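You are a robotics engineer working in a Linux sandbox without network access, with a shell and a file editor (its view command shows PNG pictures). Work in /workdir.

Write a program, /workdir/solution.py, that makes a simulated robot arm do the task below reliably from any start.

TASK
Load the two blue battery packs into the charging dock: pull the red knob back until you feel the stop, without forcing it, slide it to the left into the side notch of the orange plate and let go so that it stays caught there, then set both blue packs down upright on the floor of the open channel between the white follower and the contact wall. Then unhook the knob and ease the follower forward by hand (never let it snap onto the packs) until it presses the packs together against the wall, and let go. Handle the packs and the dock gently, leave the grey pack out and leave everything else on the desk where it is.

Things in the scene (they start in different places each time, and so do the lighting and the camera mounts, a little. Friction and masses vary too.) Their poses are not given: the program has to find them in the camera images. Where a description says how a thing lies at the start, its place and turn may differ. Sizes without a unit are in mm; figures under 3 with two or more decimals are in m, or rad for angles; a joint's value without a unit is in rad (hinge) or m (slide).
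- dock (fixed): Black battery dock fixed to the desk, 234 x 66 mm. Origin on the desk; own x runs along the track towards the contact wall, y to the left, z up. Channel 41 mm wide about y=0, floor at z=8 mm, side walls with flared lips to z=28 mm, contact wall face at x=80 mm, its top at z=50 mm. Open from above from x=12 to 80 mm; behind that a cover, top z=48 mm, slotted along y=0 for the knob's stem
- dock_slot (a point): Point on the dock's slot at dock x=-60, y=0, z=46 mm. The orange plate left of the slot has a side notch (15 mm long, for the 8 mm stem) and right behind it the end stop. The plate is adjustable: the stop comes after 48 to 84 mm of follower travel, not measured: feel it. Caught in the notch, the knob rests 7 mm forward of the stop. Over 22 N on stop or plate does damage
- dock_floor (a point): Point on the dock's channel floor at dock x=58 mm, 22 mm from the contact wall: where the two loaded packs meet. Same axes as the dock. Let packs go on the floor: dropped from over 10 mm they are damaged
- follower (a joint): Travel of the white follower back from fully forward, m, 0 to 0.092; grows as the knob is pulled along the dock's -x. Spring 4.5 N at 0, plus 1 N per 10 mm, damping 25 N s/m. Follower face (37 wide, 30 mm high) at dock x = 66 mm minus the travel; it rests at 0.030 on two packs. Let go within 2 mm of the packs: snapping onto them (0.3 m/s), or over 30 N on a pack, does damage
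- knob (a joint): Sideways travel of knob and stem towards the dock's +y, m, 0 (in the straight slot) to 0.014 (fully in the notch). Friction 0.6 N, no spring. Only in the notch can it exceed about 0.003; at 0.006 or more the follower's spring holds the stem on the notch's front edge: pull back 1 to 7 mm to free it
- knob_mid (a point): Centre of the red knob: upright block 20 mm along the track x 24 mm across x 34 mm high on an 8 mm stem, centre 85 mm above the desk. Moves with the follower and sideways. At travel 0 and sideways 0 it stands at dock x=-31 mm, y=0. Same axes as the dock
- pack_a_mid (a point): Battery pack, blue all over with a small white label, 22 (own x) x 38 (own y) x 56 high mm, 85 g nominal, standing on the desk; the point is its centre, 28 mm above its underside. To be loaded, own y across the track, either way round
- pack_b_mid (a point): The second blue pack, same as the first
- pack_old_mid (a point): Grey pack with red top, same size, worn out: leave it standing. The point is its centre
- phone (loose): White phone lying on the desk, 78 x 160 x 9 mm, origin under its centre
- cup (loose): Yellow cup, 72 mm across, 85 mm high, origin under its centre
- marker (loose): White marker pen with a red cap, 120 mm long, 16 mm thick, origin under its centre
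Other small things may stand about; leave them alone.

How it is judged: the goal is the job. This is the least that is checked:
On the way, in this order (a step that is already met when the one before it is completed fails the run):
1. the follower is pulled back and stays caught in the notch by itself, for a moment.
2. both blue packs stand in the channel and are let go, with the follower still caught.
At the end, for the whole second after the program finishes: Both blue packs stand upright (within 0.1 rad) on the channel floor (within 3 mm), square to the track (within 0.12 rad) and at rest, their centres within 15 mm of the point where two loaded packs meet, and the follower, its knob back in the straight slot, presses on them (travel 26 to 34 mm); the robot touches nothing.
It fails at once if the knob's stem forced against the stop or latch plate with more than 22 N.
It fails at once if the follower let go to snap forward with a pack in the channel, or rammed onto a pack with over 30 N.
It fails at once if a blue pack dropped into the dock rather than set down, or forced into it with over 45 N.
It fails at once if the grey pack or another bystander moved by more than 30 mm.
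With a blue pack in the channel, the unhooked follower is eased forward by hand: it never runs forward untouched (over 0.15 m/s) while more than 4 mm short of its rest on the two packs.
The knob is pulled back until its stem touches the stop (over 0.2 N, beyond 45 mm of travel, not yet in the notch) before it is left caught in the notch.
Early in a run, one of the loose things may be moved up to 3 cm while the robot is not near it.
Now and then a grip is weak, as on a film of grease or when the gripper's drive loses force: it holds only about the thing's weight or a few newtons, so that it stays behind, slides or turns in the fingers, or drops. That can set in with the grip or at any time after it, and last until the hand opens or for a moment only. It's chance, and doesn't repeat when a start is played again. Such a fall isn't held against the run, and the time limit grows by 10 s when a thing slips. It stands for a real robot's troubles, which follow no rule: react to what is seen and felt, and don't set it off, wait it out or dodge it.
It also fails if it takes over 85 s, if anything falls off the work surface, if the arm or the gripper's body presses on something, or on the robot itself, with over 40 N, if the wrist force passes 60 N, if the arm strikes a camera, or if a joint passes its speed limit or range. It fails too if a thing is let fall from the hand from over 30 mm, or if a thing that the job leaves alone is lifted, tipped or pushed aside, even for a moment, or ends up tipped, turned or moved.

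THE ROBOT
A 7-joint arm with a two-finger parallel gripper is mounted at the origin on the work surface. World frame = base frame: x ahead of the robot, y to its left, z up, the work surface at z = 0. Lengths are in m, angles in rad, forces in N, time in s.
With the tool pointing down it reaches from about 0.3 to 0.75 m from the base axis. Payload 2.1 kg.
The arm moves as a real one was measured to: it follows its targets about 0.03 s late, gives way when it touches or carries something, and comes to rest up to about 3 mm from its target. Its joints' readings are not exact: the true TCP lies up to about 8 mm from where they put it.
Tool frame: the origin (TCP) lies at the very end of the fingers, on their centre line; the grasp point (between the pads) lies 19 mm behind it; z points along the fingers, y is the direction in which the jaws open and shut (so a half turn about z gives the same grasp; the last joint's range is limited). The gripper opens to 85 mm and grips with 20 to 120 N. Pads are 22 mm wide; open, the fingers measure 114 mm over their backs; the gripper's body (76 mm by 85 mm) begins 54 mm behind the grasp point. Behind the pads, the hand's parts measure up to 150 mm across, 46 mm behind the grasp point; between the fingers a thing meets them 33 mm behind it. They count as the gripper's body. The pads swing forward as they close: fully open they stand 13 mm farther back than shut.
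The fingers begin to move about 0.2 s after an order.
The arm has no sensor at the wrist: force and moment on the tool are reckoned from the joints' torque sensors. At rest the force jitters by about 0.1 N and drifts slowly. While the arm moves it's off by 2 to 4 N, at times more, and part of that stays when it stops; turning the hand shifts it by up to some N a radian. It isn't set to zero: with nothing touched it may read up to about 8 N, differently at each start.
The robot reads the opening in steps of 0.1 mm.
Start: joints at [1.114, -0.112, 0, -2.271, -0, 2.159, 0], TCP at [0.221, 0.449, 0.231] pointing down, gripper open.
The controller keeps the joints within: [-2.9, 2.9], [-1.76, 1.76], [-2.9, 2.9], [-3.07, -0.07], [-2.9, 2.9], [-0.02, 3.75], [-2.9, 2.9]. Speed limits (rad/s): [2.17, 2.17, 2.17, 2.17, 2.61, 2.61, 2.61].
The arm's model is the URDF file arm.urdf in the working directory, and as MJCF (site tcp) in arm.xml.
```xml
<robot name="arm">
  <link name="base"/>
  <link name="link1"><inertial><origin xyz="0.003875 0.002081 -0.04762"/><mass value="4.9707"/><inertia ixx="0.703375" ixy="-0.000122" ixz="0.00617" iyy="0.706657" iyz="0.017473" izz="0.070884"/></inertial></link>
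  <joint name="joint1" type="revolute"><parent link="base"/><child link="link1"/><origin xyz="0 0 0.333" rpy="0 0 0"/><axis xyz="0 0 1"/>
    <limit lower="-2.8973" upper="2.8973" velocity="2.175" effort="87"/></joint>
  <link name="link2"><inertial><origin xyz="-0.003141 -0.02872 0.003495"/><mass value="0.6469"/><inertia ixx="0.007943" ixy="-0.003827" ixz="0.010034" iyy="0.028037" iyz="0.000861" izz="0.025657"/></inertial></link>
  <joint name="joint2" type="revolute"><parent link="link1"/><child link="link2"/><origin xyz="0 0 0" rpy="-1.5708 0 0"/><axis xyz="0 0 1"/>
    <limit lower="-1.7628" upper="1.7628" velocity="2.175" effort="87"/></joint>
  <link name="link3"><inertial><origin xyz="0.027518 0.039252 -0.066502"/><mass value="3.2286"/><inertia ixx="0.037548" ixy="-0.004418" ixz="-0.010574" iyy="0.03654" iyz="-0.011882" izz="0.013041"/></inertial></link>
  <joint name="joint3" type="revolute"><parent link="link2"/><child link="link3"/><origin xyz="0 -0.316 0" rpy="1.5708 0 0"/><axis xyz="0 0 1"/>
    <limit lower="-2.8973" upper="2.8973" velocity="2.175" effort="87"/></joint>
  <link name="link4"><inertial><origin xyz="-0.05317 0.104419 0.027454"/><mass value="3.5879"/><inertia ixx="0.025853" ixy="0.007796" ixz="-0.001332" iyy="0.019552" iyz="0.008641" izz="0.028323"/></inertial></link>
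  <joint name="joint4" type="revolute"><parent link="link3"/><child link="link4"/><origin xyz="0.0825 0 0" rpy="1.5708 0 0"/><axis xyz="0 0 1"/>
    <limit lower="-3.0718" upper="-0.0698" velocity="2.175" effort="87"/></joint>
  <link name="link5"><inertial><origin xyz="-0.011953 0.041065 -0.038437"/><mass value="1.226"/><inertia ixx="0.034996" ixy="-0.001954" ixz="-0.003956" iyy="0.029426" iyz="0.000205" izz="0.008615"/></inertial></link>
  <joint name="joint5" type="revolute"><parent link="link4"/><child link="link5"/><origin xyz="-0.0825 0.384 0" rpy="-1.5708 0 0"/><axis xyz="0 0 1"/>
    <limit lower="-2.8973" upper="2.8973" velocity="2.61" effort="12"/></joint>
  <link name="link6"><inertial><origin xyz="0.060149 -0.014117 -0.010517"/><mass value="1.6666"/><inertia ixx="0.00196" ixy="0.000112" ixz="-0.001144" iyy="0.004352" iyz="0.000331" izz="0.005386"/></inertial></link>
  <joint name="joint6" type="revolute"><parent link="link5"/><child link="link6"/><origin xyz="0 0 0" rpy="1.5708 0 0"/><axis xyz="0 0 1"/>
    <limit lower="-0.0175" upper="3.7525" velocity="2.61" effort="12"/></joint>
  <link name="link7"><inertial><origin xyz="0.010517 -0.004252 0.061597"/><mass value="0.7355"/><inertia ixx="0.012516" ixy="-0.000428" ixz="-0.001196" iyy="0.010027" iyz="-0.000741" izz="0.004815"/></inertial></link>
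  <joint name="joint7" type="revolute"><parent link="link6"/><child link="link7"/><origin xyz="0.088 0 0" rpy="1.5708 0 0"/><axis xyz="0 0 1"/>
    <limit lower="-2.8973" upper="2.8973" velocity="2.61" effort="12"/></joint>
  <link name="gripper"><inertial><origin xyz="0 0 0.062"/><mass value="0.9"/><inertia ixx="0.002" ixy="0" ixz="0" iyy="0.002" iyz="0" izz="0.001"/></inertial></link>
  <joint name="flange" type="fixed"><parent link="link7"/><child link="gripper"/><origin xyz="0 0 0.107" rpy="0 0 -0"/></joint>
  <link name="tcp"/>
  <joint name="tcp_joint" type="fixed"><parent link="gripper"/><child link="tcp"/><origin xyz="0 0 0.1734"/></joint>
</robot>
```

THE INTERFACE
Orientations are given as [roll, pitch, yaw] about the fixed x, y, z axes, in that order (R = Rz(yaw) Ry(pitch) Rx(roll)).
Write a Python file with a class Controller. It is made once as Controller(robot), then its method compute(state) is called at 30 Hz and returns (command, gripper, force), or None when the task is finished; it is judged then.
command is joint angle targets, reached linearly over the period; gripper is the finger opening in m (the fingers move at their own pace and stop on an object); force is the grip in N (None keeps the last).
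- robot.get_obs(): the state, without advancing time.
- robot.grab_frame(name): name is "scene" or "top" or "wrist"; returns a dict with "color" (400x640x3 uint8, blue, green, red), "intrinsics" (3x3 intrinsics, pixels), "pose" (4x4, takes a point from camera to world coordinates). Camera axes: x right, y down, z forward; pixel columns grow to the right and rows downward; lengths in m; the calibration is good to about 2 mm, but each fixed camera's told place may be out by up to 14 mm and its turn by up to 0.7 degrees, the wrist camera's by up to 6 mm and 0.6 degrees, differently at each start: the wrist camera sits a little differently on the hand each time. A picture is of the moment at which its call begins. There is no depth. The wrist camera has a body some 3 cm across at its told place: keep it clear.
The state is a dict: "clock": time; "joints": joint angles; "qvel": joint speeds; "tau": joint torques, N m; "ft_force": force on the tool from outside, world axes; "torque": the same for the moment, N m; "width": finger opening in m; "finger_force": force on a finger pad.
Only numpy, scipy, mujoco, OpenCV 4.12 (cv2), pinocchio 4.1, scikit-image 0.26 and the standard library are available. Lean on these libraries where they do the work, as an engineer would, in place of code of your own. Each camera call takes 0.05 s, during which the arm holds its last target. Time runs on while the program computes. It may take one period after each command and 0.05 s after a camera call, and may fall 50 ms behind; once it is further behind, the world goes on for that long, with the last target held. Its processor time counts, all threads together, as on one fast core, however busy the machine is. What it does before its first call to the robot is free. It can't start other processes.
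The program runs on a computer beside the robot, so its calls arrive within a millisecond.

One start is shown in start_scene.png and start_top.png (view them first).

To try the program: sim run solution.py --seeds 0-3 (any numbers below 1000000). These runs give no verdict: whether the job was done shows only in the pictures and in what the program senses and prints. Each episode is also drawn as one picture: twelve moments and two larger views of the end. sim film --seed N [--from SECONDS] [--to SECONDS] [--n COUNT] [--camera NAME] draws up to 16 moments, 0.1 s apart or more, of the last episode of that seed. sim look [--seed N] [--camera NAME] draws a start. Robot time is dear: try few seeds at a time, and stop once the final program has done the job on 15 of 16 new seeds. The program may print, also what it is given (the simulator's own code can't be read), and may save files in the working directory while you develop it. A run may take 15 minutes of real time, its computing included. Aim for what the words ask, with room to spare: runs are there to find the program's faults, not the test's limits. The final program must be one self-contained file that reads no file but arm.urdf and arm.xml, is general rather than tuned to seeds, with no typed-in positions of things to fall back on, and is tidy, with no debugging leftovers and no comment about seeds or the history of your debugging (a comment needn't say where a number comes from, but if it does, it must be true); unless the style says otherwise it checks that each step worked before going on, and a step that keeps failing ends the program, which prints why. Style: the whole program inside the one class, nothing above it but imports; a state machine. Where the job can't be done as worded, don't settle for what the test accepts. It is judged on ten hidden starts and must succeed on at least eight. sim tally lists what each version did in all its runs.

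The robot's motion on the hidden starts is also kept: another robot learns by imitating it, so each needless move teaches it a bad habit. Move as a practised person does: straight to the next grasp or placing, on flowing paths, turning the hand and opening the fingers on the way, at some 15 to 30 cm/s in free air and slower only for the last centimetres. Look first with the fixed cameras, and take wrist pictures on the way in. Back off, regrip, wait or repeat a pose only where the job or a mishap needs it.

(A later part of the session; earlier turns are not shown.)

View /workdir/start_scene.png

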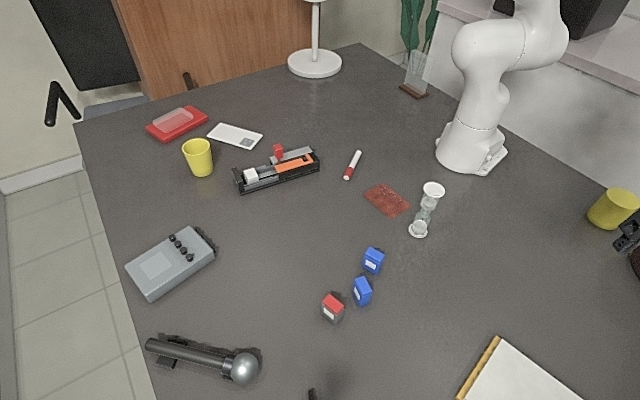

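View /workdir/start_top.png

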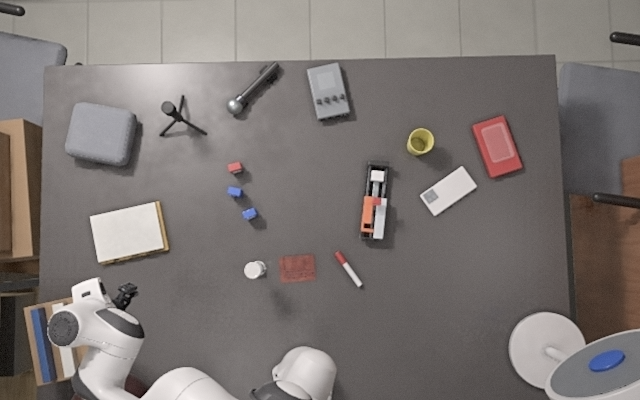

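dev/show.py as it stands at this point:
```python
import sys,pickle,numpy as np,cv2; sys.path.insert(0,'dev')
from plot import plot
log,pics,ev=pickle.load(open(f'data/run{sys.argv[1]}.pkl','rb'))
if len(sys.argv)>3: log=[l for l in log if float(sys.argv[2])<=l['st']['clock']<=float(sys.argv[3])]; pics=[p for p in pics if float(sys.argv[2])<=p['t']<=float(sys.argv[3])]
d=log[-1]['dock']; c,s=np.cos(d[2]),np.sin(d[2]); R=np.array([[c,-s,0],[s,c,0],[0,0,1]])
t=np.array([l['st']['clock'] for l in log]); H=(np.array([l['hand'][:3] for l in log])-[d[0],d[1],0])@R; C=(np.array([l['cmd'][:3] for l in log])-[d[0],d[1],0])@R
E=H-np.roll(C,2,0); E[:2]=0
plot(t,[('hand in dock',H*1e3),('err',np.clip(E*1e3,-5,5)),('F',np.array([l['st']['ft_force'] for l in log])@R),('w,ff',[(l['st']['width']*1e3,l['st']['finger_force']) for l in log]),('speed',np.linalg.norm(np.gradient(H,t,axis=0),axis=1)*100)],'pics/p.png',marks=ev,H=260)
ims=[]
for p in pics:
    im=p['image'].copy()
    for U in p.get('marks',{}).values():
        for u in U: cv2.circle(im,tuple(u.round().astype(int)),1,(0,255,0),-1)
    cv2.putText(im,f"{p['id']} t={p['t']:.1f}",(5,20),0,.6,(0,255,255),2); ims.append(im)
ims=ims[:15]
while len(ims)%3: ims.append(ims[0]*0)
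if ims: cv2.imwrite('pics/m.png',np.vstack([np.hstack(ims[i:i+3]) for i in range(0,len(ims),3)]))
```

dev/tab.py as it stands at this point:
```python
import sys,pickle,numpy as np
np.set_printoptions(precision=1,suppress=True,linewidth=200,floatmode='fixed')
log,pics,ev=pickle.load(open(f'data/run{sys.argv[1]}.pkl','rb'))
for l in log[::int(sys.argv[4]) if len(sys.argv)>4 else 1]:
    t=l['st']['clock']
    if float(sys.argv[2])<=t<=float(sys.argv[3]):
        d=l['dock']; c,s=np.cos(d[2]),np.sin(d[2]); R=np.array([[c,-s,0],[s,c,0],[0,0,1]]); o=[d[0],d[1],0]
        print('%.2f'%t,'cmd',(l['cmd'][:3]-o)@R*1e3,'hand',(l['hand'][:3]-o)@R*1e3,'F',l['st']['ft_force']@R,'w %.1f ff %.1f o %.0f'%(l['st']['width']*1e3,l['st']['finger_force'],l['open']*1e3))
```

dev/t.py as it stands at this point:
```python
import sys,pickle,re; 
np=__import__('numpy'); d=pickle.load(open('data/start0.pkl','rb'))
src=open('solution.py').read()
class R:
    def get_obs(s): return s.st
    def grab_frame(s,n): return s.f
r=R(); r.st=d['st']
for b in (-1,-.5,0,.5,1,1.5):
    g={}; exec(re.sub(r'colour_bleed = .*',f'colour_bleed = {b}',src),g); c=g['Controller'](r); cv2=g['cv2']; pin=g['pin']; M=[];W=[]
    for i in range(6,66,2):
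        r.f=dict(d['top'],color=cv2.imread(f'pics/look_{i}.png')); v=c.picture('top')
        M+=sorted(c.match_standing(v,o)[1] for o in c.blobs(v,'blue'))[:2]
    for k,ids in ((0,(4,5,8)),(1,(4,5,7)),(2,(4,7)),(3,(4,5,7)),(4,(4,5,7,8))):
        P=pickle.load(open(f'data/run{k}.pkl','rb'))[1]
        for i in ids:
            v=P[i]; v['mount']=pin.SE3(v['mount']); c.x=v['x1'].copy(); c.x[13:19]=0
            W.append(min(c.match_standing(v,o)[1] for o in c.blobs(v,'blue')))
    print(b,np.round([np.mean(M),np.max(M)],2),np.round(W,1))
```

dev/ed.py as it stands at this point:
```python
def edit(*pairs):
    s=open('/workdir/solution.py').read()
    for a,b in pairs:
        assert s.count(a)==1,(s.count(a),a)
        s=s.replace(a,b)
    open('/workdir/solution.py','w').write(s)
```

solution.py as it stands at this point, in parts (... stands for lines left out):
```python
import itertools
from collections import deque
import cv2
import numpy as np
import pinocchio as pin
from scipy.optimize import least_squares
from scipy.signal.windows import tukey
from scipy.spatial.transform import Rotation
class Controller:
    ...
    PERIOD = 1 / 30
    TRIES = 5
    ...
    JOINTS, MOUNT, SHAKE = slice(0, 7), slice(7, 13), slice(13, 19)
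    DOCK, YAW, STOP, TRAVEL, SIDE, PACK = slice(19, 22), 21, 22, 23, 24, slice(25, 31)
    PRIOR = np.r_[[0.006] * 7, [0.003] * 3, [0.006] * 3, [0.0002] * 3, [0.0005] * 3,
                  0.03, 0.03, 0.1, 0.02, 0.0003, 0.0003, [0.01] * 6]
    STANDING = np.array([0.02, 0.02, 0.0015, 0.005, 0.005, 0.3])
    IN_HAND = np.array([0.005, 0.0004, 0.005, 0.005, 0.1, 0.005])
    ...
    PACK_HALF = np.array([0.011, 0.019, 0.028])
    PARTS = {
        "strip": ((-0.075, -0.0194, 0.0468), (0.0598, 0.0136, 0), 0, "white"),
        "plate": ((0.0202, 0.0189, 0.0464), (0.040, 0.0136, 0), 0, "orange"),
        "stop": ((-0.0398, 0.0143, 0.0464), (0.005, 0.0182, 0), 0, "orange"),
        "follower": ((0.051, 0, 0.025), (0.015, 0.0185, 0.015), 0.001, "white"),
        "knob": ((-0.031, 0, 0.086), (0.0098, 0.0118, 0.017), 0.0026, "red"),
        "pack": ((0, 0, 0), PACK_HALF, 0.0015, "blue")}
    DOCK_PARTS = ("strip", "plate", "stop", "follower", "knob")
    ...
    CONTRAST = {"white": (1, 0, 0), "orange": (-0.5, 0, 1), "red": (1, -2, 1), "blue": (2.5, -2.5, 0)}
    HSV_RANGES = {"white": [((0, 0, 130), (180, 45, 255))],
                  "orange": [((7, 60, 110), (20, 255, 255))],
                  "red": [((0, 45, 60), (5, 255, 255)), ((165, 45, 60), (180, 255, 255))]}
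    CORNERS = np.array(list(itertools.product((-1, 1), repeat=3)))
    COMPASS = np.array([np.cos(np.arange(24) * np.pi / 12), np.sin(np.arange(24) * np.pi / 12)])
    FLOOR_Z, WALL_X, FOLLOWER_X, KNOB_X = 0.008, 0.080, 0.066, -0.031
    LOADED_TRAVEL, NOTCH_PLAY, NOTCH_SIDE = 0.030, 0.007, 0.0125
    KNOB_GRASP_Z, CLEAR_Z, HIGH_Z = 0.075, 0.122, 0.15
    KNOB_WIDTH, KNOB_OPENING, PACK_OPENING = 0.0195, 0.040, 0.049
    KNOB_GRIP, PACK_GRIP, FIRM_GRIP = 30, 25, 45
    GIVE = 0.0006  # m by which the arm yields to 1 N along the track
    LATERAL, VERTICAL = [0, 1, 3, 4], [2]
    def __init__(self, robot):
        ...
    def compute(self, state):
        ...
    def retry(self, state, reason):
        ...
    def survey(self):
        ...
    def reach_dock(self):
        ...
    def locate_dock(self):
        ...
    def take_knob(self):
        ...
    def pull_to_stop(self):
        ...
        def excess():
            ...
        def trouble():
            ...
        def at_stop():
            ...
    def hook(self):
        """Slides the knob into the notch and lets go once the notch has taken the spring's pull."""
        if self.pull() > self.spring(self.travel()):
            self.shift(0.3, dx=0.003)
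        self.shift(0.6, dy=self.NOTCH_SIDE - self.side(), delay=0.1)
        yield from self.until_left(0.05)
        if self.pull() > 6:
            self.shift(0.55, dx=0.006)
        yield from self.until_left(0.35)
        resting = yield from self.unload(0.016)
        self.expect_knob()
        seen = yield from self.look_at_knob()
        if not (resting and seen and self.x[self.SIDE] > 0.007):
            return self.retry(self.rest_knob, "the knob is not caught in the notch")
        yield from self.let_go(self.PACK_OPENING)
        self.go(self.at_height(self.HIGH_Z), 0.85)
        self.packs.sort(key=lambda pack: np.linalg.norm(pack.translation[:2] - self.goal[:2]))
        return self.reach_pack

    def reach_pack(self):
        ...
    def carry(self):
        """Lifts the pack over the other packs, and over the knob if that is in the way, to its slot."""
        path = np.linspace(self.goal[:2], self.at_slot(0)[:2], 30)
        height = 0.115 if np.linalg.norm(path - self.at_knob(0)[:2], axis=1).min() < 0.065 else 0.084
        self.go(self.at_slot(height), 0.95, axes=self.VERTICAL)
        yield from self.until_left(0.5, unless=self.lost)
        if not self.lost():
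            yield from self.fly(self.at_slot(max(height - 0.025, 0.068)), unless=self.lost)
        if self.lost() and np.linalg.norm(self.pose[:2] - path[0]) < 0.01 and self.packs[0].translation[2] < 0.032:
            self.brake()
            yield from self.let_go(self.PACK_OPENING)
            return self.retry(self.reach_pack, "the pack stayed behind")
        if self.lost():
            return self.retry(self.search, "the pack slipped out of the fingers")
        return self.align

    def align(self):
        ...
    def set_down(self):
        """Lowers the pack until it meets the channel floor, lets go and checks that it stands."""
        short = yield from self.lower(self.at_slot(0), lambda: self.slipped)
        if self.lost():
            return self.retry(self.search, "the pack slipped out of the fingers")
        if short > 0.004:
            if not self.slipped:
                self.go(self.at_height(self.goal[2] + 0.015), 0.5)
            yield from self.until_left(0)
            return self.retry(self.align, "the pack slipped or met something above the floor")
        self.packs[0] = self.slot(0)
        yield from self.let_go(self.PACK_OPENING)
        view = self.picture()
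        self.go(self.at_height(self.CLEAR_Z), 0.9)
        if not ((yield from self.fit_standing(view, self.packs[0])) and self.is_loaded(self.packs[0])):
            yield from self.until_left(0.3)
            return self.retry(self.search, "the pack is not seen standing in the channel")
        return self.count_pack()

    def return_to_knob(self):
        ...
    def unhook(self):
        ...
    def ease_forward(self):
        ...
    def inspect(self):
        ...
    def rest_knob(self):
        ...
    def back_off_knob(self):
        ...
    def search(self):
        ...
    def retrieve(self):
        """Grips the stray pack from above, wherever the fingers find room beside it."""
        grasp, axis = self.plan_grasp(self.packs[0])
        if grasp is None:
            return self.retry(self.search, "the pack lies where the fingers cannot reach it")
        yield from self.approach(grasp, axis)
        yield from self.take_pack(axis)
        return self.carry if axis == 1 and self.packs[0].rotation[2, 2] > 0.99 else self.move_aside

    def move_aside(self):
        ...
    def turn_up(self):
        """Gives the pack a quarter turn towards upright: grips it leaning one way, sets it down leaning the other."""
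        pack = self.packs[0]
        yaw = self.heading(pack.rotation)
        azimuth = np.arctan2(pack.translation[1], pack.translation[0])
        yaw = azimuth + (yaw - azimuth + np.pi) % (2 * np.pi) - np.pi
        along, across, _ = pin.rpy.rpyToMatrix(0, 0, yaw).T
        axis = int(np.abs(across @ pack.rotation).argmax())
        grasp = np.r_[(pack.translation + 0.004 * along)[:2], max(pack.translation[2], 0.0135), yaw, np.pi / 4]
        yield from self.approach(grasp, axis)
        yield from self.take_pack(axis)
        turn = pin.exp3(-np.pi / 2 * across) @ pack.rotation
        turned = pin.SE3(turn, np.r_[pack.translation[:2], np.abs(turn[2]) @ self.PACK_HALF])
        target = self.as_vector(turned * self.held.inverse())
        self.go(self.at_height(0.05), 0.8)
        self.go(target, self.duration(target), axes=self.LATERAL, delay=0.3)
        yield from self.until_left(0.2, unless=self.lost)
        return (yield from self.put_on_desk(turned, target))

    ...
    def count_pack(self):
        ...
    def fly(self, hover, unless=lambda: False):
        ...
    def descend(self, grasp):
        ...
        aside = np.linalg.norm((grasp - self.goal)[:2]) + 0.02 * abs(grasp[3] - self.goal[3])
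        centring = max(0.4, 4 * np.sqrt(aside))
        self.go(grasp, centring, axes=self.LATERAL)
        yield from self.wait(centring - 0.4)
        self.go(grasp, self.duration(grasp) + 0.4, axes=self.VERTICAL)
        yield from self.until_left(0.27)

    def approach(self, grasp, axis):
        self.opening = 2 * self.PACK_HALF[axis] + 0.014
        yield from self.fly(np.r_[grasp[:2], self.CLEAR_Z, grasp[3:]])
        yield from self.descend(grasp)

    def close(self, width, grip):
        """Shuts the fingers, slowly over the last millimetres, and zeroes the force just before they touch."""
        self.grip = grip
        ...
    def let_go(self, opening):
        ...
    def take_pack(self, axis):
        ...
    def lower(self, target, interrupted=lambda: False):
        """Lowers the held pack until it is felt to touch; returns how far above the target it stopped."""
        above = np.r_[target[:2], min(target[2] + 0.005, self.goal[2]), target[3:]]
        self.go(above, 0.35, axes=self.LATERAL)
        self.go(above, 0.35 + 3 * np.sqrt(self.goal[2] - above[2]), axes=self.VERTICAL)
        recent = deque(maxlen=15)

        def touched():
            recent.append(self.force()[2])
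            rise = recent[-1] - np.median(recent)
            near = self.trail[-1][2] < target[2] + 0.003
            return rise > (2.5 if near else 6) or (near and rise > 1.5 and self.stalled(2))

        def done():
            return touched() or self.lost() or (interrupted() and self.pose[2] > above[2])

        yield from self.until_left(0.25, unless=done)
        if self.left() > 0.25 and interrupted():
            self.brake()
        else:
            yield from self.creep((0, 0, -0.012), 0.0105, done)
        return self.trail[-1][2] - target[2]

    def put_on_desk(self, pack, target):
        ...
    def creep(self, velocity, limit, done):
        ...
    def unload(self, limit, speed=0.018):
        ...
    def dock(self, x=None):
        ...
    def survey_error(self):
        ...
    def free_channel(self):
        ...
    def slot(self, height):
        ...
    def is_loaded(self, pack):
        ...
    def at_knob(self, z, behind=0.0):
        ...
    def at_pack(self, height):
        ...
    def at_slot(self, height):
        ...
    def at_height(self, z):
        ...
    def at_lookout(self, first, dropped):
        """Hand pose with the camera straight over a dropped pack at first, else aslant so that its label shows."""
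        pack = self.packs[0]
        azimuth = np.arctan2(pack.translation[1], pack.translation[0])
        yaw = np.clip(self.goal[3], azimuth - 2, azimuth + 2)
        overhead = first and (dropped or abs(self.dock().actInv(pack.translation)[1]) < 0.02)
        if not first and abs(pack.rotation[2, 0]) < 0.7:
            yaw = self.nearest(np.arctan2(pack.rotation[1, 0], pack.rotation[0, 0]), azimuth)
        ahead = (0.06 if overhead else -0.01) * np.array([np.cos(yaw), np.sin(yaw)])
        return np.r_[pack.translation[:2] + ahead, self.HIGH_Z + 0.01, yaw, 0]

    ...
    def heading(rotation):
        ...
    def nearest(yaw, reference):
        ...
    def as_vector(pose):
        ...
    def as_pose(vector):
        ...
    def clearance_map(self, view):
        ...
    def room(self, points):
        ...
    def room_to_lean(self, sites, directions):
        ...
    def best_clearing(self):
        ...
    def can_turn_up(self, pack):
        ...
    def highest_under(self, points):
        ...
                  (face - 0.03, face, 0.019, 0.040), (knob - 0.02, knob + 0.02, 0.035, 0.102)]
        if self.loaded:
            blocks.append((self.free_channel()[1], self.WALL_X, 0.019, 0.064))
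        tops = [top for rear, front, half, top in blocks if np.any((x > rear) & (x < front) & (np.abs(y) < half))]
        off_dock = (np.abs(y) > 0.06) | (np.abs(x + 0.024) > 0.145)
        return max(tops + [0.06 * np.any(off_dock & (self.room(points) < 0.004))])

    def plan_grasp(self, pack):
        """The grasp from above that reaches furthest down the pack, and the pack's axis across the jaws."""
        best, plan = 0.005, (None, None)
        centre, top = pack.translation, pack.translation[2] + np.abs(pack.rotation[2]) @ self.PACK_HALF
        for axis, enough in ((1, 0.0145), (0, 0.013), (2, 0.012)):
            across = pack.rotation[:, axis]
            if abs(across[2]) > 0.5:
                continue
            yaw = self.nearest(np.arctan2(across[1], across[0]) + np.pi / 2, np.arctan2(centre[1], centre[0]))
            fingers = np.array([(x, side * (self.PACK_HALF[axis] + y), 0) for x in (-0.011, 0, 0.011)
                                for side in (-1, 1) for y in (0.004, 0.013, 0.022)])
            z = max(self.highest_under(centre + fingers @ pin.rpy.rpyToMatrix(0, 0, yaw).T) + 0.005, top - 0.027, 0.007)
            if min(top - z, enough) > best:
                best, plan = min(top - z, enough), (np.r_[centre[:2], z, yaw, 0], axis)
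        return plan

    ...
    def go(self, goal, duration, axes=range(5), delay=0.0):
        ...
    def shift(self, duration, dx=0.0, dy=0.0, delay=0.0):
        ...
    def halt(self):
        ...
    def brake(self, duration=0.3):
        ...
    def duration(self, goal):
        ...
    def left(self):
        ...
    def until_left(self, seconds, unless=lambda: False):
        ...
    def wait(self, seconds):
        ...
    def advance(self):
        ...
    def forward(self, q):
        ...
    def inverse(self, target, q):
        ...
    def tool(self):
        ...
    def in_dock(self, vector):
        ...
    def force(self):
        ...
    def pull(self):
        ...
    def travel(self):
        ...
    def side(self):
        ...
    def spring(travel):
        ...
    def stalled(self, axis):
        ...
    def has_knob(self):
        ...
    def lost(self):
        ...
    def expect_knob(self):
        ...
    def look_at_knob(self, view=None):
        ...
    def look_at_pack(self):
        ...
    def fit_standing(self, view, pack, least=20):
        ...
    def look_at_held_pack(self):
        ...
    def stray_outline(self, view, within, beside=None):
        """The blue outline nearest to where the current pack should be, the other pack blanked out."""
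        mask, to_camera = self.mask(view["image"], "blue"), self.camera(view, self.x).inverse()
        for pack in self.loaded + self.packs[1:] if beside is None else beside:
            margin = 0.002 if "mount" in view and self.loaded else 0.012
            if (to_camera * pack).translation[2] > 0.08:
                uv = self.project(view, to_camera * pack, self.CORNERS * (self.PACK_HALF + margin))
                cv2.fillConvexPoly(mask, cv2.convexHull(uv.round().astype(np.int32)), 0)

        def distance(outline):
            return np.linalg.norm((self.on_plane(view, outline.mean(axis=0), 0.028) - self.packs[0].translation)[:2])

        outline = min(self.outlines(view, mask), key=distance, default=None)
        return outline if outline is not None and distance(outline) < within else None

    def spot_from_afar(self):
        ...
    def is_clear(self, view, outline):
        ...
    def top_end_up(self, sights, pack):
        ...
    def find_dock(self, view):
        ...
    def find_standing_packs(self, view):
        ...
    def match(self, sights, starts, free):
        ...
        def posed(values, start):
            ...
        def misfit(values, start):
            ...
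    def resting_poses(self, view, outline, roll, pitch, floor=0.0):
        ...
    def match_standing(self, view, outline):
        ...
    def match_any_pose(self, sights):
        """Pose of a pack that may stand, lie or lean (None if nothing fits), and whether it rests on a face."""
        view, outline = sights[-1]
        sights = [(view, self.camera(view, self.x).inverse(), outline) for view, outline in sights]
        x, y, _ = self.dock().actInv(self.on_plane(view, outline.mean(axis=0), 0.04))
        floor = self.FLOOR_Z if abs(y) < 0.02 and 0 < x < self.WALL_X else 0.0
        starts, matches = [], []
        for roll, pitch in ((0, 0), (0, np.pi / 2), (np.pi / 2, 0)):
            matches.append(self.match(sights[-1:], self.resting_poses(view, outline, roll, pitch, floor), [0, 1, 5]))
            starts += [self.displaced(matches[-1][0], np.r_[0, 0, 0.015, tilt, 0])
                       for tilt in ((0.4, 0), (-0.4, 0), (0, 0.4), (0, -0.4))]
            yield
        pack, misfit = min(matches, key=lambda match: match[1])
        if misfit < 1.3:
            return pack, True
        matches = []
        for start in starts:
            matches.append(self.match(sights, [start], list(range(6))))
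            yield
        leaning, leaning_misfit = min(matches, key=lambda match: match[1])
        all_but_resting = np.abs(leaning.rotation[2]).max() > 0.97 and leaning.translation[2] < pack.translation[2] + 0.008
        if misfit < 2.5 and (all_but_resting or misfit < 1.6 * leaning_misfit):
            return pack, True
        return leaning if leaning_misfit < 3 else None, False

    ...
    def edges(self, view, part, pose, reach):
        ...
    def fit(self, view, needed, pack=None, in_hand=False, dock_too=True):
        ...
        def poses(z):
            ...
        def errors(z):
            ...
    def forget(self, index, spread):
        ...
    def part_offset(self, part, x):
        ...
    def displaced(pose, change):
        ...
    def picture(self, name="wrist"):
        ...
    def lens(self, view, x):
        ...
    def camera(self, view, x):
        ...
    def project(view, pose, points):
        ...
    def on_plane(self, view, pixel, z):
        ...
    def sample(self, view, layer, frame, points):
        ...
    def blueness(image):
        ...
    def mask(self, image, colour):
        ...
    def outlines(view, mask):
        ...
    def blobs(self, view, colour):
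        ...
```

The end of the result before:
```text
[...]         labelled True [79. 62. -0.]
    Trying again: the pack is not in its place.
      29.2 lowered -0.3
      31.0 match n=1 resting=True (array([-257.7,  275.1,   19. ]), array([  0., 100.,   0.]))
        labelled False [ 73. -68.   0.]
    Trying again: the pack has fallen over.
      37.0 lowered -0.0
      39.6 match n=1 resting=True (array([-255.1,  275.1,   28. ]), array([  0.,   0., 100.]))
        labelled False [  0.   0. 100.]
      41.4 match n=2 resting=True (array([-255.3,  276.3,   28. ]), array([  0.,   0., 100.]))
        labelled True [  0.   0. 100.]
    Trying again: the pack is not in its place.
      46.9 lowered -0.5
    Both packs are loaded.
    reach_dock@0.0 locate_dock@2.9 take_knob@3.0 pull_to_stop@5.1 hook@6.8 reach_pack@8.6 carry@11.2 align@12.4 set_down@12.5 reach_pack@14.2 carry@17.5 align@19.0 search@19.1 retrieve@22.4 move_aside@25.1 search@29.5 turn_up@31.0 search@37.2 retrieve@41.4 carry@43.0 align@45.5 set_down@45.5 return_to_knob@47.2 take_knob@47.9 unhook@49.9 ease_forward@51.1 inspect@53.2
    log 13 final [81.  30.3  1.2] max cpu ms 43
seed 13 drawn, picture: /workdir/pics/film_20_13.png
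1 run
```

```bash
cd /workdir; python dev/show.py 12 21 28; python dev/tab.py 12 21.4 22.6
```

View /workdir/pics/m.png

```text
21.42 cmd [ 39.0  -0.1 100.8] hand [ 36.8  -0.5 106.7] F [ 0.6  5.3 -1.0] w 37.6 ff 25.4 o 0
21.45 cmd [39.0 -0.1 97.6] hand [ 37.0  -0.5 104.0] F [ 0.5  4.8 -1.0] w 37.6 ff 25.4 o 0
21.48 cmd [39.0 -0.1 94.2] hand [ 37.1  -0.5 100.7] F [ 0.6  4.5 -0.7] w 37.6 ff 25.4 o 0
21.52 cmd [39.0 -0.1 90.7] hand [37.3 -0.5 97.0] F [ 1.2  4.7 -1.4] w 37.6 ff 25.4 o 0
21.55 cmd [39.0 -0.1 87.3] hand [37.5 -0.5 93.1] F [ 1.2  4.6 -1.9] w 37.6 ff 25.4 o 0
21.58 cmd [39.0 -0.1 83.9] hand [37.8 -0.5 89.1] F [ 1.2  4.8 -2.2] w 37.6 ff 25.4 o 0
21.62 cmd [39.0 -0.1 80.7] hand [38.0 -0.5 85.1] F [ 0.9  4.4 -2.3] w 37.6 ff 25.4 o 0
21.65 cmd [39.0 -0.1 77.6] hand [38.3 -0.5 81.5] F [ 0.5  4.1 -1.6] w 37.6 ff 25.4 o 0
21.68 cmd [39.0 -0.1 74.6] hand [38.5 -0.4 78.1] F [ 0.7  3.6 -0.9] w 37.6 ff 25.4 o 0
21.72 cmd [39.0 -0.1 71.5] hand [38.7 -0.4 75.0] F [0.8 4.2 0.0] w 39.7 ff 0.0 o 0
21.75 cmd [39.0 -0.1 68.4] hand [38.9 -0.4 72.4] F [ 0.4  4.6 -0.4] w 40.0 ff 0.0 o 0
21.78 cmd [39.0 -0.1 65.4] hand [39.0 -0.4 69.9] F [-0.3  5.2 -0.1] w 40.0 ff 0.0 o 0
21.82 cmd [39.0 -0.1 62.6] hand [39.1 -0.4 67.5] F [-0.3  5.1  0.5] w 40.0 ff 0.0 o 0
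21.85 cmd [39.0 -0.1 60.4] hand [39.3 -0.4 65.3] F [-2.4  3.8 17.5] w 40.0 ff 10.2 o 0
21.88 cmd [39.0 -0.1 58.8] hand [40.7 -0.6 65.3] F [0.4 5.1 8.8] w 40.0 ff 3.9 o 0
21.92 cmd [39.0 -0.1 57.9] hand [41.0 -0.7 65.4] F [0.0 4.7 9.0] w 40.0 ff 4.1 o 0
21.95 cmd [39.0 -0.1 57.5] hand [40.8 -0.7 65.1] F [-0.4  4.3 12.6] w 40.0 ff 6.1 o 0
21.98 cmd [39.0 -0.1 57.4] hand [40.8 -0.7 65.1] F [-0.5  4.4 12.3] w 40.0 ff 5.7 o 0
22.02 cmd [39.0 -0.1 57.4] hand [41.1 -0.9 65.4] F [-0.4  2.7 16.8] w 36.6 ff 8.6 o 0
22.10 cmd [39.0 -0.1 57.4] hand [41.9 -1.9 66.9] F [-0.3  0.2 16.9] w 24.3 ff 9.8 o 0
22.13 cmd [39.8  0.4 57.4] hand [42.8 -3.1 67.4] F [ 0.6 -1.8 16.3] w 19.3 ff 9.1 o 49
22.17 cmd [39.8  0.4 57.4] hand [42.7 -5.4 67.5] F [-0.2 -3.5 17.8] w 14.3 ff 10.4 o 49
22.20 cmd [39.8  0.4 57.4] hand [42.7 -6.3 67.7] F [-1.9  1.3 29.3] w 10.1 ff 43.6 o 49
22.23 cmd [39.8  0.4 57.4] hand [43.5 -5.3 69.4] F [-0.3  2.8 27.3] w 5.2 ff 33.3 o 49
22.27 cmd [39.8  0.4 57.4] hand [44.0 -3.1 71.4] F [ 1.1  0.6 19.2] w 1.0 ff 18.4 o 49
22.30 cmd [39.8  0.4 57.4] hand [43.6 -2.1 71.9] F [ 0.4 -1.7 22.4] w 0.3 ff 20.5 o 49
22.33 cmd [39.8  0.4 57.4] hand [43.2 -2.1 71.8] F [ 0.2 -0.7 23.7] w 0.3 ff 21.7 o 49
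22.37 cmd [39.8  0.4 57.4] hand [42.9 -1.8 71.6] F [-0.9  5.2 25.4] w 3.9 ff 12.1 o 49
22.40 cmd [39.8  0.4 57.4] hand [42.9 -0.1 71.6] F [ 0.1  6.5 24.1] w 8.7 ff 11.3 o 49
22.43 cmd [39.8  0.4 57.4] hand [42.8  2.0 71.6] F [ 0.9  7.8 23.6] w 13.7 ff 10.8 o 49
22.47 cmd [39.8  0.4 57.4] hand [42.6  3.8 71.6] F [ 1.3  8.3 23.1] w 18.6 ff 10.5 o 49
22.50 cmd [39.8  0.4 57.5] hand [42.4  4.9 71.5] F [ 1.6  6.9 22.6] w 23.7 ff 10.3 o 49
22.53 cmd [39.8  0.4 57.7] hand [42.1  5.3 71.2] F [ 2.1  6.5 21.7] w 28.6 ff 9.9 o 49
22.57 cmd [39.8  0.4 58.4] hand [41.5  4.9 70.6] F [4.4 5.4 5.2] w 33.6 ff 0.7 o 49
22.60 cmd [39.8  0.4 59.6] hand [39.1  3.7 67.5] F [-1.4  3.4 28.7] w 38.6 ff 17.6 o 49
```

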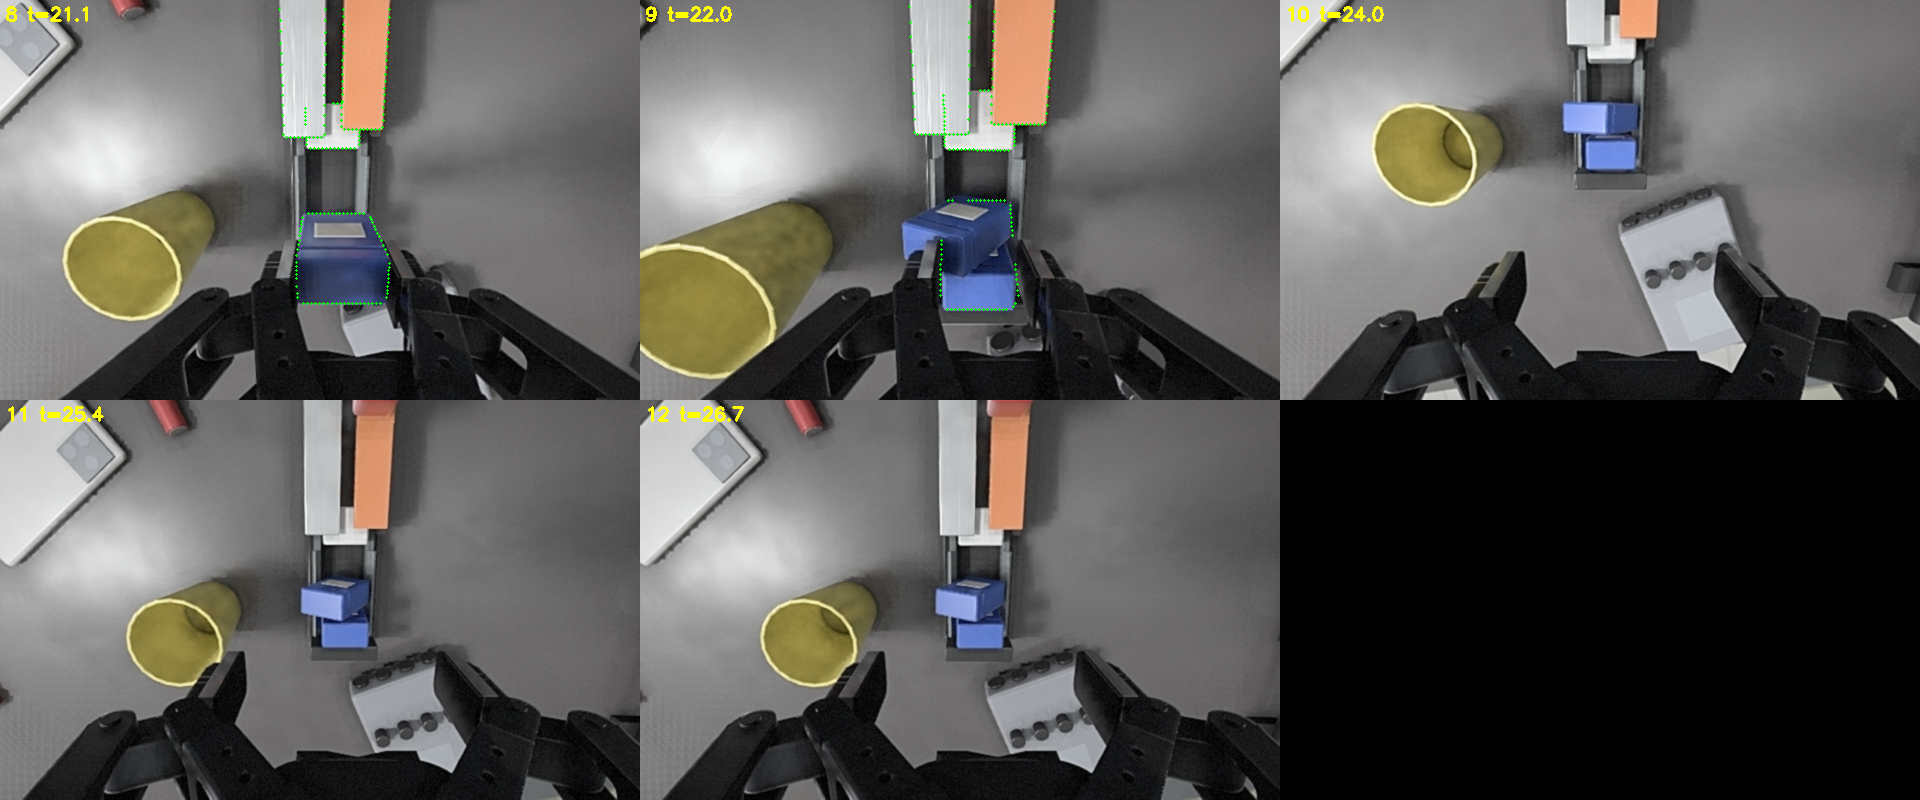

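```bash
cd /workdir; cat > dev/t.py <<'E'
import sys,pickle; sys.path.insert(0,'.')
from solution import *
np.set_printoptions(precision=1,suppress=True,linewidth=200)
log,P,ev=pickle.load(open('data/run12.pkl','rb')); c=Controller(None)
for v in P:
    if 'mount' in v: v['mount']=pin.SE3(v['mount'])
c.x=P[10]['x0'].copy(); c.packs=[None,None]; first=c.slot(0); c.loaded=[first]; c.packs=[None]; c.packs=[c.slot(0)]
def run(g):
    try:
        while 1: next(g)
    except StopIteration as e: return e.value
ims=[]; S=[]
for i in (10,11):
    v=P[i]; o=c.stray_outline(v,.3); S.append((v,o))
    p,r=run(c.match_any_pose(S)); print(None if p is None else (c.dock().actInv(p.translation)*1e3,c.dock().rotation.T@p.rotation[:,2]*100),r)
    im=cv2.resize(v['image'],None,fx=6,fy=6,interpolation=cv2.INTER_CUBIC); cv2.polylines(im,[(o*6+3).astype(np.int32)],True,(0,255,0))
    for q,col in ((first,(0,255,255)),(p,(0,0,255))):
        if q is not None: cv2.polylines(im,[cv2.convexHull((c.project(v,c.camera(v,c.x).inverse()*q,c.CORNERS*c.PACK_HALF)*6+3).astype(np.int32))],True,col)
    ims.append(cv2.getRectSubPix(im,(800,800),tuple(o.mean(0)*6)))
cv2.imwrite('pics/m.png',np.hstack(ims))
E
python dev/t.py
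```

View /workdir/pics/m.png

```text
None False
None False
```

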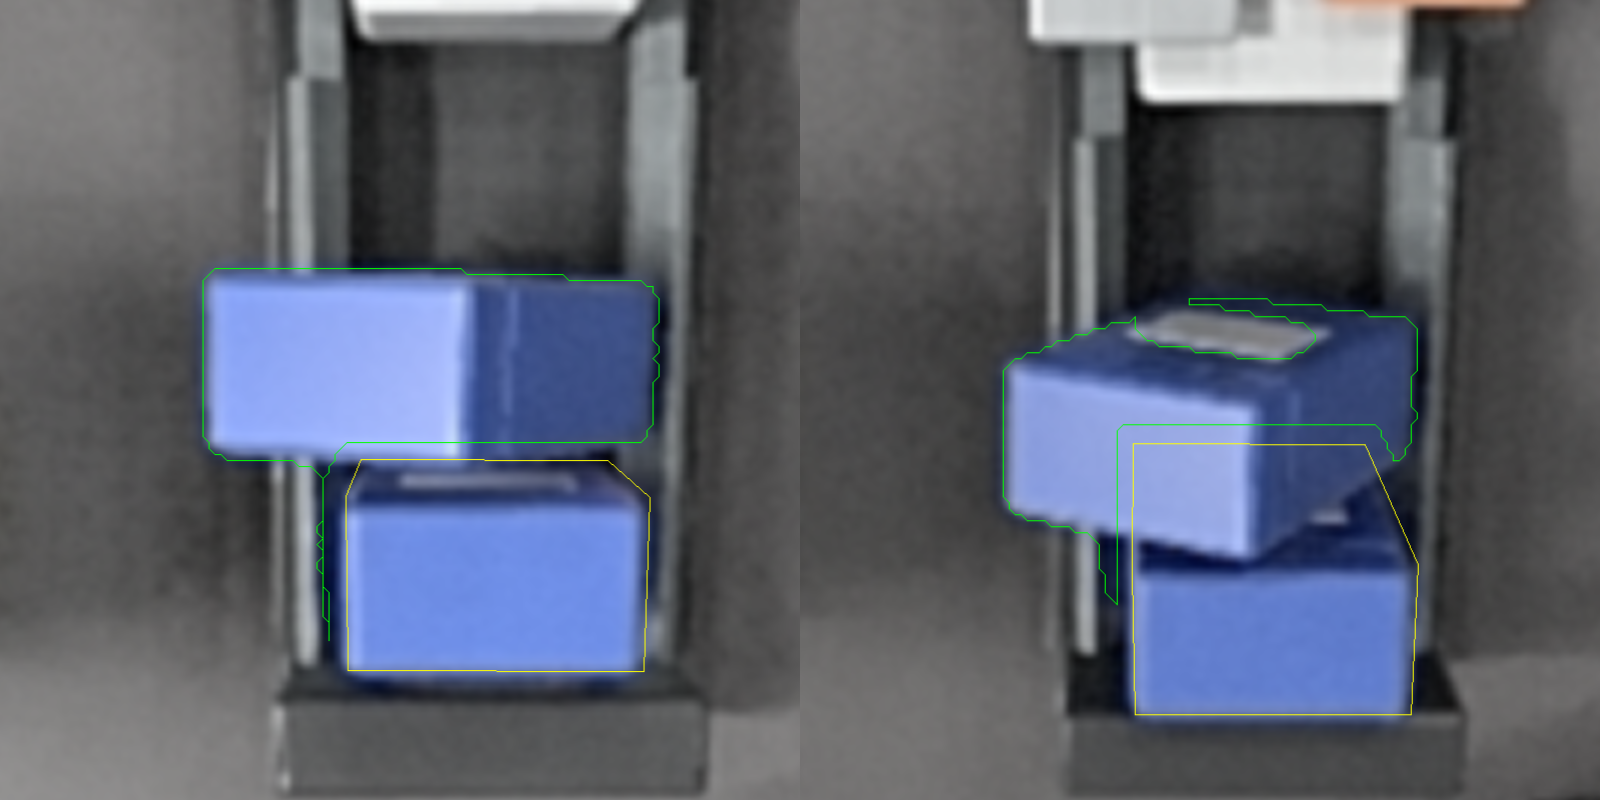

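```bash
cd /workdir; python - <<'E'
import sys; sys.path.insert(0,'dev')
from ed import edit
edit(('''        for pack in self.loaded + self.packs[1:] if beside is None else beside:
            margin = 0.002 if "mount" in view and self.loaded else 0.012
            if (to_camera * pack).translation[2] > 0.08:
                uv = self.project(view, to_camera * pack, self.CORNERS * (self.PACK_HALF + margin))
                cv2.fillConvexPoly(mask, cv2.convexHull(uv.round().astype(np.int32)), 0)
''','''        other = np.zeros_like(mask)
        for pack in self.loaded + self.packs[1:] if beside is None else beside:
            margin = 0.001 if "mount" in view and self.loaded else 0.012
            if (to_camera * pack).translation[2] > 0.08:
                uv = self.project(view, to_camera * pack, self.CORNERS * (self.PACK_HALF + margin))
                cv2.fillConvexPoly(other, cv2.convexHull(uv.round().astype(np.int32)), 255)
        mask &= ~other
        without_slivers = cv2.morphologyEx(mask, cv2.MORPH_OPEN, np.ones((7, 7)))
        mask = np.where(cv2.dilate(other, np.ones((13, 13))), without_slivers, mask)
'''),
('''        """Hand pose with the camera straight over a dropped pack at first, else aslant so that its label shows."""
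''','''        """Hand pose from which to see a stray pack: aslant so that its label shows, or from straight above."""
'''),
('''        overhead = first and (dropped or abs(self.dock().actInv(pack.translation)[1]) < 0.02)
        if not first and abs(pack.rotation[2, 0]) < 0.7:
            yaw = self.nearest(np.arctan2(pack.rotation[1, 0], pack.rotation[0, 0]), azimuth)
        ahead = (0.06 if overhead else -0.01) * np.array([np.cos(yaw), np.sin(yaw)])
        return np.r_[pack.translation[:2] + ahead, self.HIGH_Z + 0.01, yaw, 0]
''','''        if self.over_channel(pack.translation):
            yaw, offset = self.x[self.YAW], (0.07, 0.0 if first else 0.04, 0)
        else:
            if not first and abs(pack.rotation[2, 0]) < 0.7:
                yaw = self.nearest(np.arctan2(pack.rotation[1, 0], pack.rotation[0, 0]), azimuth)
            offset = (0.05 if first and dropped else -0.01, 0, 0)
        return np.r_[(pack.translation + pin.rpy.rpyToMatrix(0, 0, yaw) @ offset)[:2], self.HIGH_Z + 0.01, yaw, 0]

    def over_channel(self, point):
        x, y, _ = self.dock().actInv(point)
        return abs(y) < 0.025 and -0.01 < x < self.WALL_X
'''),
('''        x, y, _ = self.dock().actInv(self.on_plane(view, outline.mean(axis=0), 0.04))
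        floor = self.FLOOR_Z if abs(y) < 0.02 and 0 < x < self.WALL_X else 0.0
''','''        floor = self.FLOOR_Z * self.over_channel(self.on_plane(view, outline.mean(axis=0), 0.04))
'''),
('''            if abs(across[2]) > 0.5:
                continue
''','''            if abs(across[2]) > 0.65:
                continue
'''),
('''            fingers = np.array([(x, side * (self.PACK_HALF[axis] + y), 0) for x''','''            fingers = np.array([(x, side * (self.half_width(pack, yaw) + y), 0) for x'''),
('''    def plan_grasp(self, pack):''','''    def half_width(self, pack, yaw):
        """Half the pack's extent between jaws that are turned to the given yaw."""
        return np.abs((-np.sin(yaw), np.cos(yaw), 0) @ pack.rotation) @ self.PACK_HALF

    def plan_grasp(self, pack):'''),
('''    def approach(self, grasp, axis):
        self.opening = 2 * self.PACK_HALF[axis] + 0.014
''','''    def approach(self, grasp):
        self.opening = min(2 * self.half_width(self.packs[0], grasp[3]) + 0.014, 0.085)
'''),
('''        yield from self.approach(grasp, axis)
        yield from self.take_pack(axis)
        return self.carry if axis == 1 and self.packs[0].rotation[2, 2] > 0.99 else self.move_aside''','''        yield from self.approach(grasp)
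        yield from self.take_pack(axis)
        return self.carry if axis == 1 and self.held.rotation[2, 2] < -0.985 else self.move_aside'''),
('self.approach(grasp, axis)','self.approach(grasp)'),
('''        yield from self.let_go(self.PACK_OPENING)
        self.go(self.at_height(self.HIGH_Z + 0.01), 1.0)
''','''        self.opening, self.squeeze, self.held = max(self.opening, self.PACK_OPENING), 0.0, None
        self.go(self.at_height(self.HIGH_Z + 0.01), 1.0)
'''),
('''            if not self.slipped:
                self.go(self.at_height(self.goal[2] + 0.015), 0.5)
            yield from self.until_left(0)
''','''            self.go(self.at_height(self.goal[2] + 0.012), 0.45)
            yield from self.until_left(0, unless=self.lost)
'''),
('''        if self.left() > 0.25 and interrupted():
            self.brake()
''','''        if self.left() > 0.25 and interrupted():
            self.brake(0.15)
'''),
)
E
python dev/t.py
```

View /workdir/pics/m.png

```text
(array([37.1, -6.8, 54.4]), array([ -1. , -42.9,  90.3])) False
(array([37.7, -7.2, 38.9]), array([ -4. , -54.2,  84. ])) False
```

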